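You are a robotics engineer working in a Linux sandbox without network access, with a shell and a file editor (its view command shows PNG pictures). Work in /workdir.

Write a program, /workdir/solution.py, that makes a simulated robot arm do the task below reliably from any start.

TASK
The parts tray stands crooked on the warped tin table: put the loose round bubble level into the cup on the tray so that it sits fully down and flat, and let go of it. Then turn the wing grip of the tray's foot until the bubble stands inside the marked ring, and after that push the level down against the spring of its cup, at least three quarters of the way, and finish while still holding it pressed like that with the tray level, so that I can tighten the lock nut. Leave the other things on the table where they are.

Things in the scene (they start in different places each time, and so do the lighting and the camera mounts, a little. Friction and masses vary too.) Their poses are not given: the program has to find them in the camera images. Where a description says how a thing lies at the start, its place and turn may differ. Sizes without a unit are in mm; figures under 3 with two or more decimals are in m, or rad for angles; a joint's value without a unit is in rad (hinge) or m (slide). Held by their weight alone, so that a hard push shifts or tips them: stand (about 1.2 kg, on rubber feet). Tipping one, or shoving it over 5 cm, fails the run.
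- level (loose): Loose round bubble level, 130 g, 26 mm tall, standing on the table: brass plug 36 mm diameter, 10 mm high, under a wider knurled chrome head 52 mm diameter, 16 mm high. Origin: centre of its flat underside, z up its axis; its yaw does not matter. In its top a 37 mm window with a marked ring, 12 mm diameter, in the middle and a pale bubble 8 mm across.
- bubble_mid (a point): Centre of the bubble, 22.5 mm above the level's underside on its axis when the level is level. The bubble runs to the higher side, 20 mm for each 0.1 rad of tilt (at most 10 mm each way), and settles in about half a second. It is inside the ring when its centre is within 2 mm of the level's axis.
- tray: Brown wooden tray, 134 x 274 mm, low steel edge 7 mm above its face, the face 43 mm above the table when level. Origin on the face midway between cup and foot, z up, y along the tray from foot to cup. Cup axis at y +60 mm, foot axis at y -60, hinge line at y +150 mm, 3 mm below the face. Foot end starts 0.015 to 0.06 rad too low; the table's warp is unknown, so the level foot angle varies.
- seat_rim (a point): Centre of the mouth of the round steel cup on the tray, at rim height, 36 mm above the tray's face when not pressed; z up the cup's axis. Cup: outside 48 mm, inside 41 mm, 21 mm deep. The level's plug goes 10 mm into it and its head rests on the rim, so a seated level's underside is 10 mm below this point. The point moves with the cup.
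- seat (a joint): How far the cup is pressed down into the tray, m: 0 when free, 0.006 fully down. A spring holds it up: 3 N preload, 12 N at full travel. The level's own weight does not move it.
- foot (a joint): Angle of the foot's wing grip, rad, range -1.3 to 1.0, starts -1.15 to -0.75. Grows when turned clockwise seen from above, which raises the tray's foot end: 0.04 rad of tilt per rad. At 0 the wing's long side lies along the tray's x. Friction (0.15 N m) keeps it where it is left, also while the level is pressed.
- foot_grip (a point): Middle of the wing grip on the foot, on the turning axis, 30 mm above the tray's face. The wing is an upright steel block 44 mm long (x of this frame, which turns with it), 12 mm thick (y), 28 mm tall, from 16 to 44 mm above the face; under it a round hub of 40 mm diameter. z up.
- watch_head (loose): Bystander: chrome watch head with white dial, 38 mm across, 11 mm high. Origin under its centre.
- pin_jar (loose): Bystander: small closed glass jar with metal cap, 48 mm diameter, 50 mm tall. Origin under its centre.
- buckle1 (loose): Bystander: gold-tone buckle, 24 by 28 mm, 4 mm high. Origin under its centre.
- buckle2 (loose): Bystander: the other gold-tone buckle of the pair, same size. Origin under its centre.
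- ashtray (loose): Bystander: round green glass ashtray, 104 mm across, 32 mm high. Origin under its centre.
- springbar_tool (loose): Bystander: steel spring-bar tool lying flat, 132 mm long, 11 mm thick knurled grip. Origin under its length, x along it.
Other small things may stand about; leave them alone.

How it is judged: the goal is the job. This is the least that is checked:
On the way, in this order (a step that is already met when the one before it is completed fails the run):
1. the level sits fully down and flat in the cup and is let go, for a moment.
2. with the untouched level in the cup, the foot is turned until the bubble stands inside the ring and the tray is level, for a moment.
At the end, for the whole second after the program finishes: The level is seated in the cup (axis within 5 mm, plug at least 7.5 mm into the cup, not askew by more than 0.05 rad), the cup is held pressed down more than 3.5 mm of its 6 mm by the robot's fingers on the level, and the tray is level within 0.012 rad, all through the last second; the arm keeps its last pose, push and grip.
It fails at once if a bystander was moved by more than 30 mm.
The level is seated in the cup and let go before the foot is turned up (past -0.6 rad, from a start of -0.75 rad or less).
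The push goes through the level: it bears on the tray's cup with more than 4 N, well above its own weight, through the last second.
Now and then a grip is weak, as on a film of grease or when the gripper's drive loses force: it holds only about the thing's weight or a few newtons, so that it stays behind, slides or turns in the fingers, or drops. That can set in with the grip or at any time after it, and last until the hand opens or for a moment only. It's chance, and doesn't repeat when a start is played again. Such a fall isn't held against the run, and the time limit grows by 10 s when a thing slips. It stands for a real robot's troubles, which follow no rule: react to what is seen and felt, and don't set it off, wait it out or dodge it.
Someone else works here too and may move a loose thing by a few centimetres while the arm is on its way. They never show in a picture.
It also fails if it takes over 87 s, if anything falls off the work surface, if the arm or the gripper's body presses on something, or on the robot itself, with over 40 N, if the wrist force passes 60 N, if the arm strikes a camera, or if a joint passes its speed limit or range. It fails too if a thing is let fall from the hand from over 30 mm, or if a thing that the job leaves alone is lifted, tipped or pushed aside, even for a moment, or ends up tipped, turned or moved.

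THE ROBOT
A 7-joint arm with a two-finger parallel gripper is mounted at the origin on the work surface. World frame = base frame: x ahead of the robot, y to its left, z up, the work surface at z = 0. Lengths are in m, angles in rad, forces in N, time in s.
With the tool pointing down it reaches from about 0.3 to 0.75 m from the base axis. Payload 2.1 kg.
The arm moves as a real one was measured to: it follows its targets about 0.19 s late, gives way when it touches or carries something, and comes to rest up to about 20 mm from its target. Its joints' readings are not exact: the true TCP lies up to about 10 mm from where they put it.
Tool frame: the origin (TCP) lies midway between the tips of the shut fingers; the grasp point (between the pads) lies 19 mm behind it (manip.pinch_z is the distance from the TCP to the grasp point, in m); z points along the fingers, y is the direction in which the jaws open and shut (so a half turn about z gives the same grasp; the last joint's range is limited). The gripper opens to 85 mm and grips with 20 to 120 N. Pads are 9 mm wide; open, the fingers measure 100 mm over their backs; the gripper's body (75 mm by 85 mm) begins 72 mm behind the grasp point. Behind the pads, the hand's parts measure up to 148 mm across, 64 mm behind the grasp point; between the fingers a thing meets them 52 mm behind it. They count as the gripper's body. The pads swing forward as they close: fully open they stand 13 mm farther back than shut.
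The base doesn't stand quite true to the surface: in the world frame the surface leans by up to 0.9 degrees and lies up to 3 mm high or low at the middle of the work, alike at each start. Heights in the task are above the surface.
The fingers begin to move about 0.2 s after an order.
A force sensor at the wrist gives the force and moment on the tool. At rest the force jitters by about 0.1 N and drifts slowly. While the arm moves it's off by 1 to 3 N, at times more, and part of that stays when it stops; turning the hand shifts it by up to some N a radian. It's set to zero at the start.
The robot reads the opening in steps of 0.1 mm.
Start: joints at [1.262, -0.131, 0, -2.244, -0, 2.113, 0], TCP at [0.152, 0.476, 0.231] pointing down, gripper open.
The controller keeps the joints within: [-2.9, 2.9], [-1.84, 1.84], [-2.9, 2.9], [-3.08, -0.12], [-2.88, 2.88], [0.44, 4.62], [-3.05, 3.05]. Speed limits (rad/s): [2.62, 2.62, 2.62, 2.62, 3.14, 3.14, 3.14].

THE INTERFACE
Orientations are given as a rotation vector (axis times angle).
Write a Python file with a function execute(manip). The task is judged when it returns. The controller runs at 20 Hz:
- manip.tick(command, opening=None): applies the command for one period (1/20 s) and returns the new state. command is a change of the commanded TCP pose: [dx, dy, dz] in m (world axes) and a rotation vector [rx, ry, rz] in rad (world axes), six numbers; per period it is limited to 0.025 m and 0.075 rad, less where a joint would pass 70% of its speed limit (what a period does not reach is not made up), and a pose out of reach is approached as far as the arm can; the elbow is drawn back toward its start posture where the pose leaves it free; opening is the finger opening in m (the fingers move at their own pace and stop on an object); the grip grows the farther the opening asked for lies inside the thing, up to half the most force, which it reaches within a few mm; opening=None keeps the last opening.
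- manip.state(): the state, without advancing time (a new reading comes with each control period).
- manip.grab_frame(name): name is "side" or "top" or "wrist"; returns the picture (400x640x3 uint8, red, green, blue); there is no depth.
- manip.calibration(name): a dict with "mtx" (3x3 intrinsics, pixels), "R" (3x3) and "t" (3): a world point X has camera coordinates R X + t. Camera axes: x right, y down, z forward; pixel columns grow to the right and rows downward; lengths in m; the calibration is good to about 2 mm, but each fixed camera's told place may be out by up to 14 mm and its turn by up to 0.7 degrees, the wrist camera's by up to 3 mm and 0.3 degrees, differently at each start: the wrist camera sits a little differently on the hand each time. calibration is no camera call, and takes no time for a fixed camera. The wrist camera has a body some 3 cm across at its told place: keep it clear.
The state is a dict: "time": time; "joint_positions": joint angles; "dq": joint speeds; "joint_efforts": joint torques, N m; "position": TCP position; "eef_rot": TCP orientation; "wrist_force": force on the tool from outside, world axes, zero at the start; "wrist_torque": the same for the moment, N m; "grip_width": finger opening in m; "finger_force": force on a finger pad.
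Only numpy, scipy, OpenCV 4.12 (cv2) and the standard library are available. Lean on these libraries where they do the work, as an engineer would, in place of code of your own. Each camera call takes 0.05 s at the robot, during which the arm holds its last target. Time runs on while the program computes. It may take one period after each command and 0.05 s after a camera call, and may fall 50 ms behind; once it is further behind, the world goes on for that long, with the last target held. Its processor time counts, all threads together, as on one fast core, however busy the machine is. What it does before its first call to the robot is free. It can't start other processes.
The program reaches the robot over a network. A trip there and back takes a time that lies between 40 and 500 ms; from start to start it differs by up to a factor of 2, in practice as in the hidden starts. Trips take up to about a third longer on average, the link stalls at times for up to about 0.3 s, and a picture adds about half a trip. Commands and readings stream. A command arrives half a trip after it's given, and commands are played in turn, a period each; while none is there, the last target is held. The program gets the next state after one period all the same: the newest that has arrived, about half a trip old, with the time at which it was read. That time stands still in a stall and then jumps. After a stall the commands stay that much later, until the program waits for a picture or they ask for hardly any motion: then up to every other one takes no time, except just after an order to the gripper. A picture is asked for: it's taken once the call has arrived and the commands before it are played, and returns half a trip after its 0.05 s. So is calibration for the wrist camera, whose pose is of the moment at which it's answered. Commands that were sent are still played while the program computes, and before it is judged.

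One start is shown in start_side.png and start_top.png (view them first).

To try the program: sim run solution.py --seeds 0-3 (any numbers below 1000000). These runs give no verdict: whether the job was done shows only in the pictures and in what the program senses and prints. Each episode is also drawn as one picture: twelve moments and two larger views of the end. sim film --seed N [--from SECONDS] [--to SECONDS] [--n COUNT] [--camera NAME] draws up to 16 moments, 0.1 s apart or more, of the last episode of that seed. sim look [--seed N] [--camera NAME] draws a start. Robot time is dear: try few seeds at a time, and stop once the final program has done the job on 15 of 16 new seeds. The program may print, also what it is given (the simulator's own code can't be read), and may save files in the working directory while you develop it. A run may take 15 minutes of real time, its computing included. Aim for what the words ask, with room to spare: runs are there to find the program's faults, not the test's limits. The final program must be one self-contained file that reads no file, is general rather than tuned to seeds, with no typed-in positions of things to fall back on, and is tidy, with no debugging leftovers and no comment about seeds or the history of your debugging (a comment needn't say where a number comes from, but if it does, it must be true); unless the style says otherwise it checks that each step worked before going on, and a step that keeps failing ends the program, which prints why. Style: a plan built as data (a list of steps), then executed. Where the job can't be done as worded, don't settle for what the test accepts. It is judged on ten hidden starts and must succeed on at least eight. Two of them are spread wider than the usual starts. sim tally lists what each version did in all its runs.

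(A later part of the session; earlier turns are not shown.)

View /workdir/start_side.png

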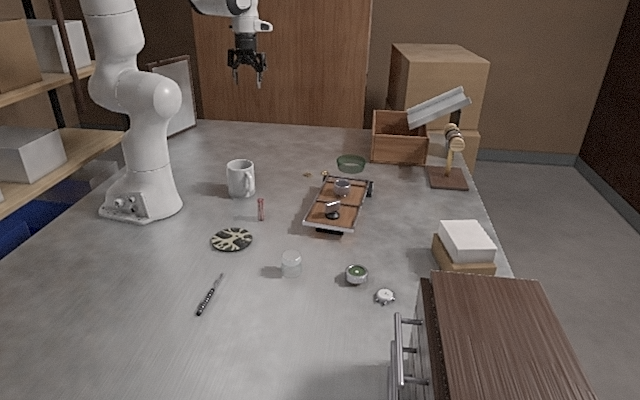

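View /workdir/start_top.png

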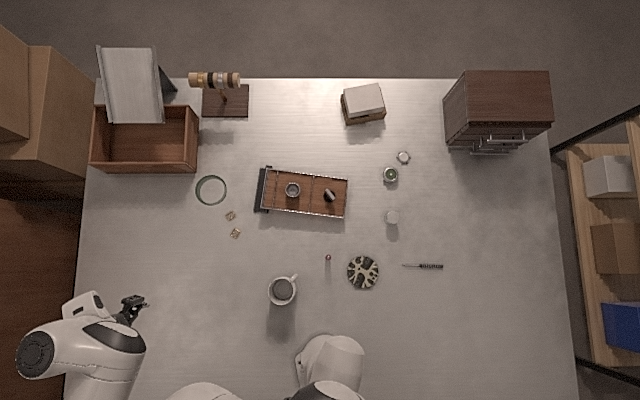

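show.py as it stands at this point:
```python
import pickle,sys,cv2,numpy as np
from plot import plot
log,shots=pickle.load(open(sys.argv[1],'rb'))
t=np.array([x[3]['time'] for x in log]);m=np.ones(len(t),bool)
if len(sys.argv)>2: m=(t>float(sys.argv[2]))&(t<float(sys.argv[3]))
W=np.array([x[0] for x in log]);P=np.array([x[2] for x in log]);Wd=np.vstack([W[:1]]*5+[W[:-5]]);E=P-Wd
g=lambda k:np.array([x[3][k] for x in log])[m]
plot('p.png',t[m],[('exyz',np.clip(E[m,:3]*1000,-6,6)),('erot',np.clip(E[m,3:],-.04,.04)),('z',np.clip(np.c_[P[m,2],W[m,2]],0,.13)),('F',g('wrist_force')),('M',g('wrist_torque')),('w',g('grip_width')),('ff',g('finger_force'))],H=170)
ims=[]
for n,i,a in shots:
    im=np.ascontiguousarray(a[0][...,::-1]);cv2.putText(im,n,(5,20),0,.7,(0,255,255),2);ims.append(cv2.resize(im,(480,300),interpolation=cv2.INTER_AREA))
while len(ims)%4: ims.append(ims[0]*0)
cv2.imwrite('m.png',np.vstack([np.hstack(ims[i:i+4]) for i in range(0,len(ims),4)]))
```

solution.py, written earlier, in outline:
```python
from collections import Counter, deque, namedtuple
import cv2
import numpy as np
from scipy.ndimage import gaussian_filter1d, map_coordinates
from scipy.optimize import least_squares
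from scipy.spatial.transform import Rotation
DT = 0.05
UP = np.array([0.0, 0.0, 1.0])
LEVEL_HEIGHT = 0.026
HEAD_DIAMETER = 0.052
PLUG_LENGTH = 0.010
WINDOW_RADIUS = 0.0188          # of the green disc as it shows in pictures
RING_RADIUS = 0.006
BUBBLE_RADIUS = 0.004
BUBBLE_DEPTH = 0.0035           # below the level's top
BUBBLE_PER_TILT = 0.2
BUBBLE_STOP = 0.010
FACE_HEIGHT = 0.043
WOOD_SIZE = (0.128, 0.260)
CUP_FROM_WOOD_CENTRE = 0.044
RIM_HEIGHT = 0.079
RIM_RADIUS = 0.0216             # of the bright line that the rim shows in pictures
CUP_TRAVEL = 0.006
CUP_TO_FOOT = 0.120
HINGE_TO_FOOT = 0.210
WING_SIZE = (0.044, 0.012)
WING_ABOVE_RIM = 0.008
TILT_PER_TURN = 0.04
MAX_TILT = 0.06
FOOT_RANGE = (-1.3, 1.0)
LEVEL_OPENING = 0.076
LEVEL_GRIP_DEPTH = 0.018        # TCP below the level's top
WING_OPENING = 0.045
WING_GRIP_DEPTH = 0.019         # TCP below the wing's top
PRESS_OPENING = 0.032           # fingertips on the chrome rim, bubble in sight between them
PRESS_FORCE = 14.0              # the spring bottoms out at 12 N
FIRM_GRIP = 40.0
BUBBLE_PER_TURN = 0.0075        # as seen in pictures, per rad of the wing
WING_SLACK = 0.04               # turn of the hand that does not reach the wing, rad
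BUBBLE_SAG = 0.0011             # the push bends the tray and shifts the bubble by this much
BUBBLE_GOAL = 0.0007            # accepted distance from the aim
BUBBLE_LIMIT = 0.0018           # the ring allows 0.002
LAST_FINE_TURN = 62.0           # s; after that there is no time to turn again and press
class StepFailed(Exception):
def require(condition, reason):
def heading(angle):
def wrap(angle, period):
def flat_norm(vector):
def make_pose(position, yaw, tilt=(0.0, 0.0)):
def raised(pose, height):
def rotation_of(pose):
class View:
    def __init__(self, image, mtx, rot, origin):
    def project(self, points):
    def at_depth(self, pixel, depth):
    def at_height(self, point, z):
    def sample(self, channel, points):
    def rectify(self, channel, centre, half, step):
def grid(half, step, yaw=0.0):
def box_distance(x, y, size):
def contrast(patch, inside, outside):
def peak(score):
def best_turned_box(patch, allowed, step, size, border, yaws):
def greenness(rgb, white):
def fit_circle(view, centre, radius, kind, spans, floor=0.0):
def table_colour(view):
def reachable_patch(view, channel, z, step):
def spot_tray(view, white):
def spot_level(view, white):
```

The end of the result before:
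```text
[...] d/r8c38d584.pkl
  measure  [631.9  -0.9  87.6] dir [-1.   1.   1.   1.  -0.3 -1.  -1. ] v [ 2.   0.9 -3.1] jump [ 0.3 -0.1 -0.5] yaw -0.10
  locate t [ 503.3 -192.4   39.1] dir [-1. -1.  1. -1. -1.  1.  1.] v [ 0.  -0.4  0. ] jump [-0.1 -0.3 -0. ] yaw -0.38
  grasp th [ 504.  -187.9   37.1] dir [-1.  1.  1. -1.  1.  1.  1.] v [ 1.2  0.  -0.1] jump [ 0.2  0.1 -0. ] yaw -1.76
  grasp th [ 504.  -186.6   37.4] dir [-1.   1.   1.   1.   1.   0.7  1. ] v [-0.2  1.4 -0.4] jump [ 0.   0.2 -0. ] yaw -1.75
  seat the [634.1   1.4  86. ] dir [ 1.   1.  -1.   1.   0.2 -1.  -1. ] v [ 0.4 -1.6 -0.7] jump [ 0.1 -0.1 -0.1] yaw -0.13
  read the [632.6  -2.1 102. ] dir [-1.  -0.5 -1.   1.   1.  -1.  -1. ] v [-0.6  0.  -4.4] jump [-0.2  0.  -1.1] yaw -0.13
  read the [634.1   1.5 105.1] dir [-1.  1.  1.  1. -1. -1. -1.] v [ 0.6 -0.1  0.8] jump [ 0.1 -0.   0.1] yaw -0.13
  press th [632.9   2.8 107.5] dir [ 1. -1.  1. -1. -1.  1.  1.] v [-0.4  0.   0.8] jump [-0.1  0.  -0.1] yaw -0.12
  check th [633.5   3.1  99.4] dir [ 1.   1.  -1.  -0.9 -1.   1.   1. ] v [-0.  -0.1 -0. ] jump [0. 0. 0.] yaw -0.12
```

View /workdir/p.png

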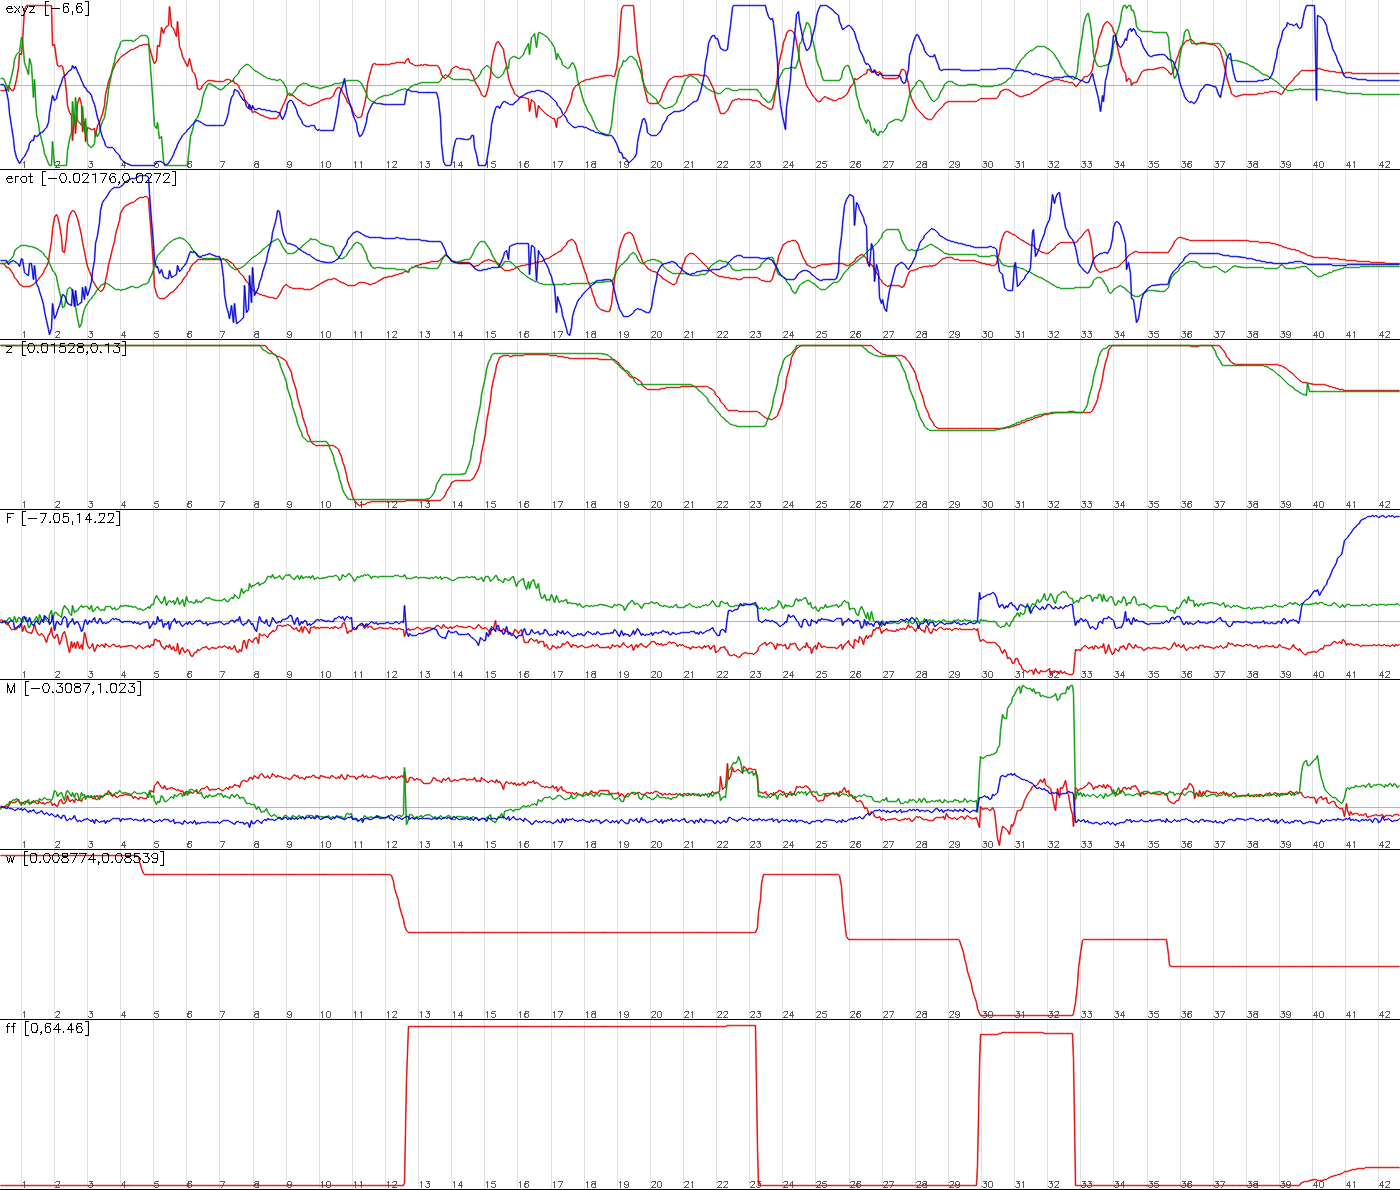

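```bash
cd /workdir; cat > a14.py <<'E'
from solution import *
import pickle,sys,glob,os
np.set_printoptions(precision=2,suppress=True,linewidth=190);ims=[]
for f in sorted(glob.glob('d/r*.pkl'),key=os.path.getmtime)[int(sys.argv[1]):]:
  try:
    log,shots=pickle.load(open(f,'rb'));v=View(*shots[0][2]);w=table_colour(v);ty=log[-1][0][5];B=np.array([heading(ty+np.pi/2),heading(ty)])
    bs=[];ws=[]
    for n,i,a in shots[-2:]:
        v=View(*a);t=find_level(v,w);bs.append(B@read_bubble(v,t)*1000)
    i=shots[-2][1]+18
    if shots[-2][0][:4]=='read': i+=35
    g=lambda k,a,b:np.mean([x[3][k] for x in log[a:b]],0)
    dM=g('wrist_torque',-6,None)-g('wrist_torque',i,i+6);dF=g('wrist_force',-6,None)-g('wrist_force',i,i+6)
    print(f,'shift',bs[1]-bs[0],'dM(along,across)',B@dM,'dF',B@dF,'%.1f'%dF[2],'off',B@(log[-1][2][:3]-t)*1000,'ff %.1f'%log[-1][3]['finger_force'])
    p,_=v.rectify(v.rgb,t-.0035*UP,.033,.0002);ims.append(np.clip(p*140/np.median(p[...,1]),0,255).astype(np.uint8)[...,::-1])
  except Exception as e: print(f,repr(e))
while len(ims)%5: ims.append(ims[0]*0)
cv2.imwrite('m.png',np.vstack([np.hstack(ims[i:i+5]) for i in range(0,len(ims),5)]))
E
python3 a14.py 1
```

View /workdir/m.png

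```text
d/r95f77d21.pkl shift [ 1.72 -0.12] dM(along,across) [ 0.16 -0.19] dF [-0.27 -0.16] 14.7 off [-2.49 -0.33] ff 7.2
d/r0ab9d163.pkl shift [ 1.   -0.18] dM(along,across) [ 0.13 -0.17] dF [-0.3   0.07] 13.7 off [-1.04  0.69] ff 7.0
d/r6937b8a3.pkl shift [ 1.19 -0.36] dM(along,across) [-0.01 -0.2 ] dF [-0.06  0.46] 14.0 off [-0.77  0.64] ff 6.9
d/r2122a4d8.pkl shift [ 1.1  -0.02] dM(along,across) [ 0.14 -0.2 ] dF [ 0.09 -0.72] 13.8 off [-1.03  0.44] ff 6.9
d/r0706fe8e.pkl shift [ 1.19 -0.15] dM(along,across) [ 0.15 -0.18] dF [ 0.15 -0.26] 13.6 off [-1.22  0.45] ff 6.7
d/r0b311d55.pkl shift [1.63 0.45] dM(along,across) [ 0.1  -0.24] dF [-0.06  0.1 ] 13.8 off [-1.43 -0.26] ff 6.9
d/r09062e1a.pkl shift [1.82 0.06] dM(along,across) [ 0.15 -0.16] dF [-0.03  0.03] 13.5 off [-1.17  0.15] ff 6.9
d/r53f69138.pkl shift [1.4  0.01] dM(along,across) [ 0.21 -0.21] dF [ 0.35 -0.37] 13.8 off [-0.55  0.3 ] ff 6.9
d/r8c38d584.pkl shift [ 2.76 -0.16] dM(along,across) [ 0.07 -0.17] dF [ 0.4  -0.07] 14.0 off [-0.93  0.42] ff 7.0
```

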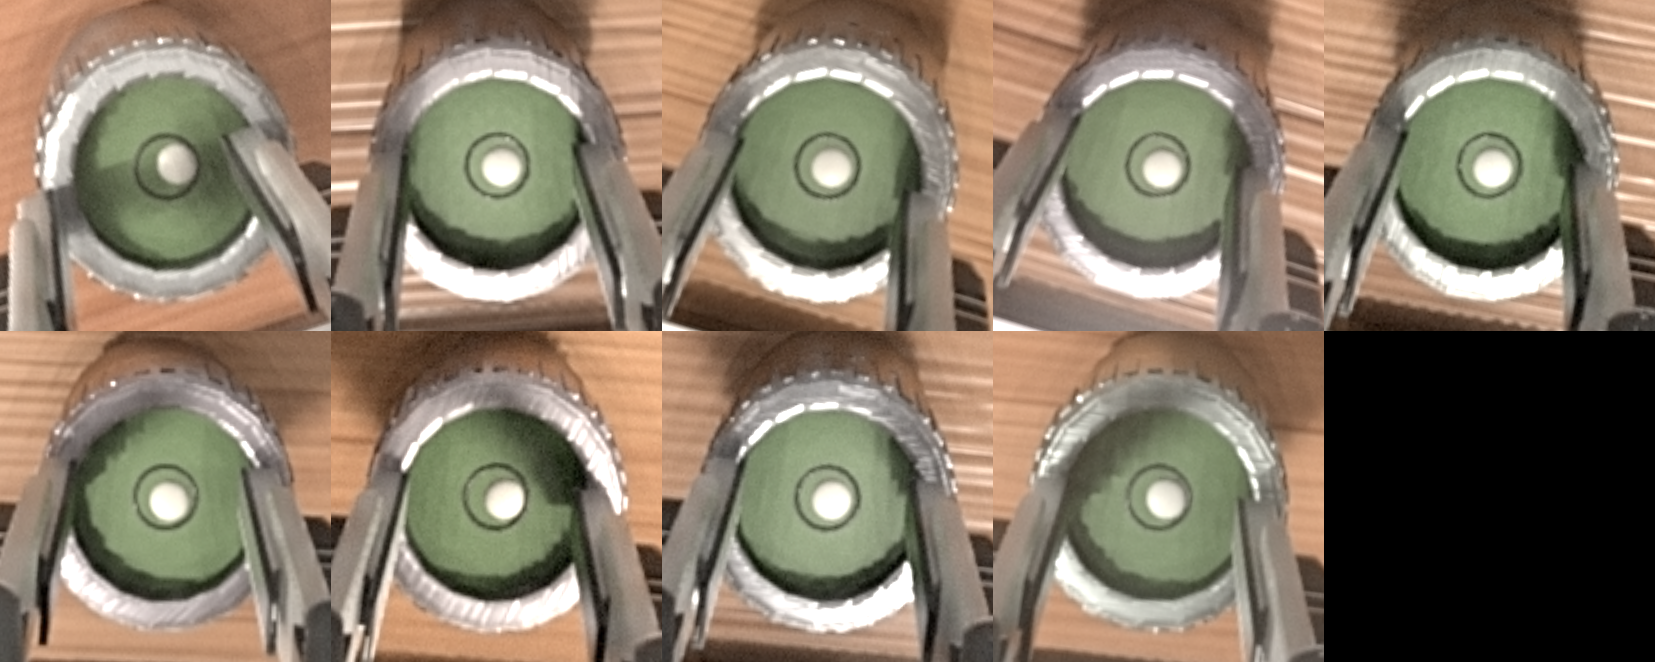

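```bash
cd /workdir; cat > roll.txt <<'E'

_cp=Job.check_press
def cp(job):
    arm=job.arm;B=np.array([job.along,heading(job.tray_yaw)]);base=arm.sent.copy()
    for r in (0,-.012,-.024,-.036,.012):
        c=base.copy();c[3:5]+=r*B[1][:2]
        for i in range(14): arm.send(c)
        v=arm.look();t=find_level(v,job.white)
        print('  roll',r,'tilt',B[:,:2]@arm.pose[3:5]*1000,'bubble',B@(read_bubble(v,t)-job.bubble_zero)*1000,'M*100',B@arm.state['wrist_torque']*100,'F',B@arm.force,arm.force[2].round(1),'z %.2f'%(arm.position[2]*1000))
PLAN[-1]=PLAN[-1]._replace(action=cp)
E
cat > drop.txt <<'E'

_s0=Arm.send;_dropped=[]
def _s1(self,c):
    if self.holding and not _dropped:
        _s1.p=getattr(_s1,'p',self.position)
        if flat_norm(self.position-_s1.p)>DROP_AT: _dropped.append(self.opening);self.opening=.06;print('  DROP',self.position*1000)
    elif len(_dropped)==1 and self.state['grip_width']>.056: self.opening=_dropped[0];_dropped.append(0)
    _s0(self,c)
Arm.send=_s1
E
(cat solution.py roll.txt drop.txt; echo DROP_AT=0.06; cat wrap.txt) > dev.py; sim run dev.py --seeds 16 | cut -c1-175;  python3 show.py $(ls -t d/r*.pkl|head -1)
```

View /workdir/m.png

```text
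seed 16: ran (58.6 s, 0.33 s of it while the program computed)
  peaks (forces smoothed over 0.04 s; joint_speed as a share of its limit): {'wrist_N': 14.93, 'joint_speed': 0.4}; upsets: ['level was moved 20 mm at 2.8 s']
  printed:
        4.2 measure the tray   cup [631.9  -0.9  87.6] lev [ 470. -192.   26.] tcp [635.4 -65.  162.8] b None F [-3.3  2.1  0.1]
        6.8 locate the level   cup [631.9  -0.9  87.6] lev [ 503.3 -192.4   39.2] tcp [ 479.6 -195.9  164.5] b None F [-3.5  3.2 -0.1]
       13.3 grasp the level    cup [631.9  -0.9  87.6] lev [ 503.7 -187.5   36. ] tcp [ 504.9 -188.    17.8] b None F [ 0.6 -0.   0.7]
      DROP [ 546.7 -138.   123.3]
       17.3 seat the level     cup [631.9  -0.9  87.6] lev [ 503.7 -187.5   36. ] tcp [632.4 -44.8 127. ] b None F [-1.8 -2.2  0.2]
    17.3 s, seat the level: the thing has slipped out of the fingers
       20.0 locate the level   cup [631.9  -0.9  87.6] lev [586.9 -91.9  70.1] tcp [ 513.6 -191.5  168.1] b None F [-1.4 -2.8  0.2]
       24.5 grasp the level    cup [631.9  -0.9  87.6] lev [586.2 -86.6  74. ] tcp [588.7 -87.9  52.5] b None F [-0.  -0.2  0.3]
      depth 11.5 False lat [-0.2 -0.5] W 5
       32.4 seat the level     cup [634.1   1.7  86. ] lev [634.1   1.7 102. ] tcp [635.5   0.7  84.4] b None F [0.5 0.2 2.1]
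       34.6 read the level     cup [634.1   1.7  86. ] lev [634.   -1.3 101.7] tcp [646.6 -60.7 149.6] b 10.6 F [0.5 0.7 1.7]
       42.6 turn the foot      cup [634.1   1.7  91.5] lev [634.   -1.3 101.7] tcp [ 618.3 -113.4   81.4] b 10.6 F [-6.   3.6  3. ]
       45.2 read the level again cup [634.1   1.7  91.5] lev [634.8   2.2 105.9] tcp [648.2 -55.9 152.4] b -0.9 F [-2.7  2.3  0.4]
       51.9 press the level    cup [634.1   1.7  91.5] lev [634.4   3.6 107.2] tcp [634.6   2.8  97.2] b -0.9 F [-0.5  0.2 13.8]
      roll 0 tilt [-0.2  0.7] bubble [ 1.1 -0.6] M*100 [21.6 -6.3] F [ 0.2 -0.5] 13.9 z 97.24
      roll -0.012 tilt [ -1.4 -10.2] bubble [ 0.2 -0.4] M*100 [ 7.9 -2.1] F [0.5 0. ] 14.0 z 97.10
      roll -0.024 tilt [ -2.9 -20.2] bubble [-1.  -0.3] M*100 [ 0.3 11.7] F [0.1 0.2] 13.8 z 97.09
      roll -0.036 tilt [ -4.3 -29.7] bubble [-1.7 -0.3] M*100 [-1.6 27.1] F [0.1 0.3] 14.0 z 97.11
      roll 0.012 tilt [ -3.1 -19.3] bubble [-0.8 -0.6] M*100 [34.8 40.6] F [ 1.5 -0.6] 14.4 z 97.08
    Done after 57.2 s.
       d/r8c38d584.pkl
seed 16 drawn, picture: /workdir/pics/film_13_16.png
1 run
```

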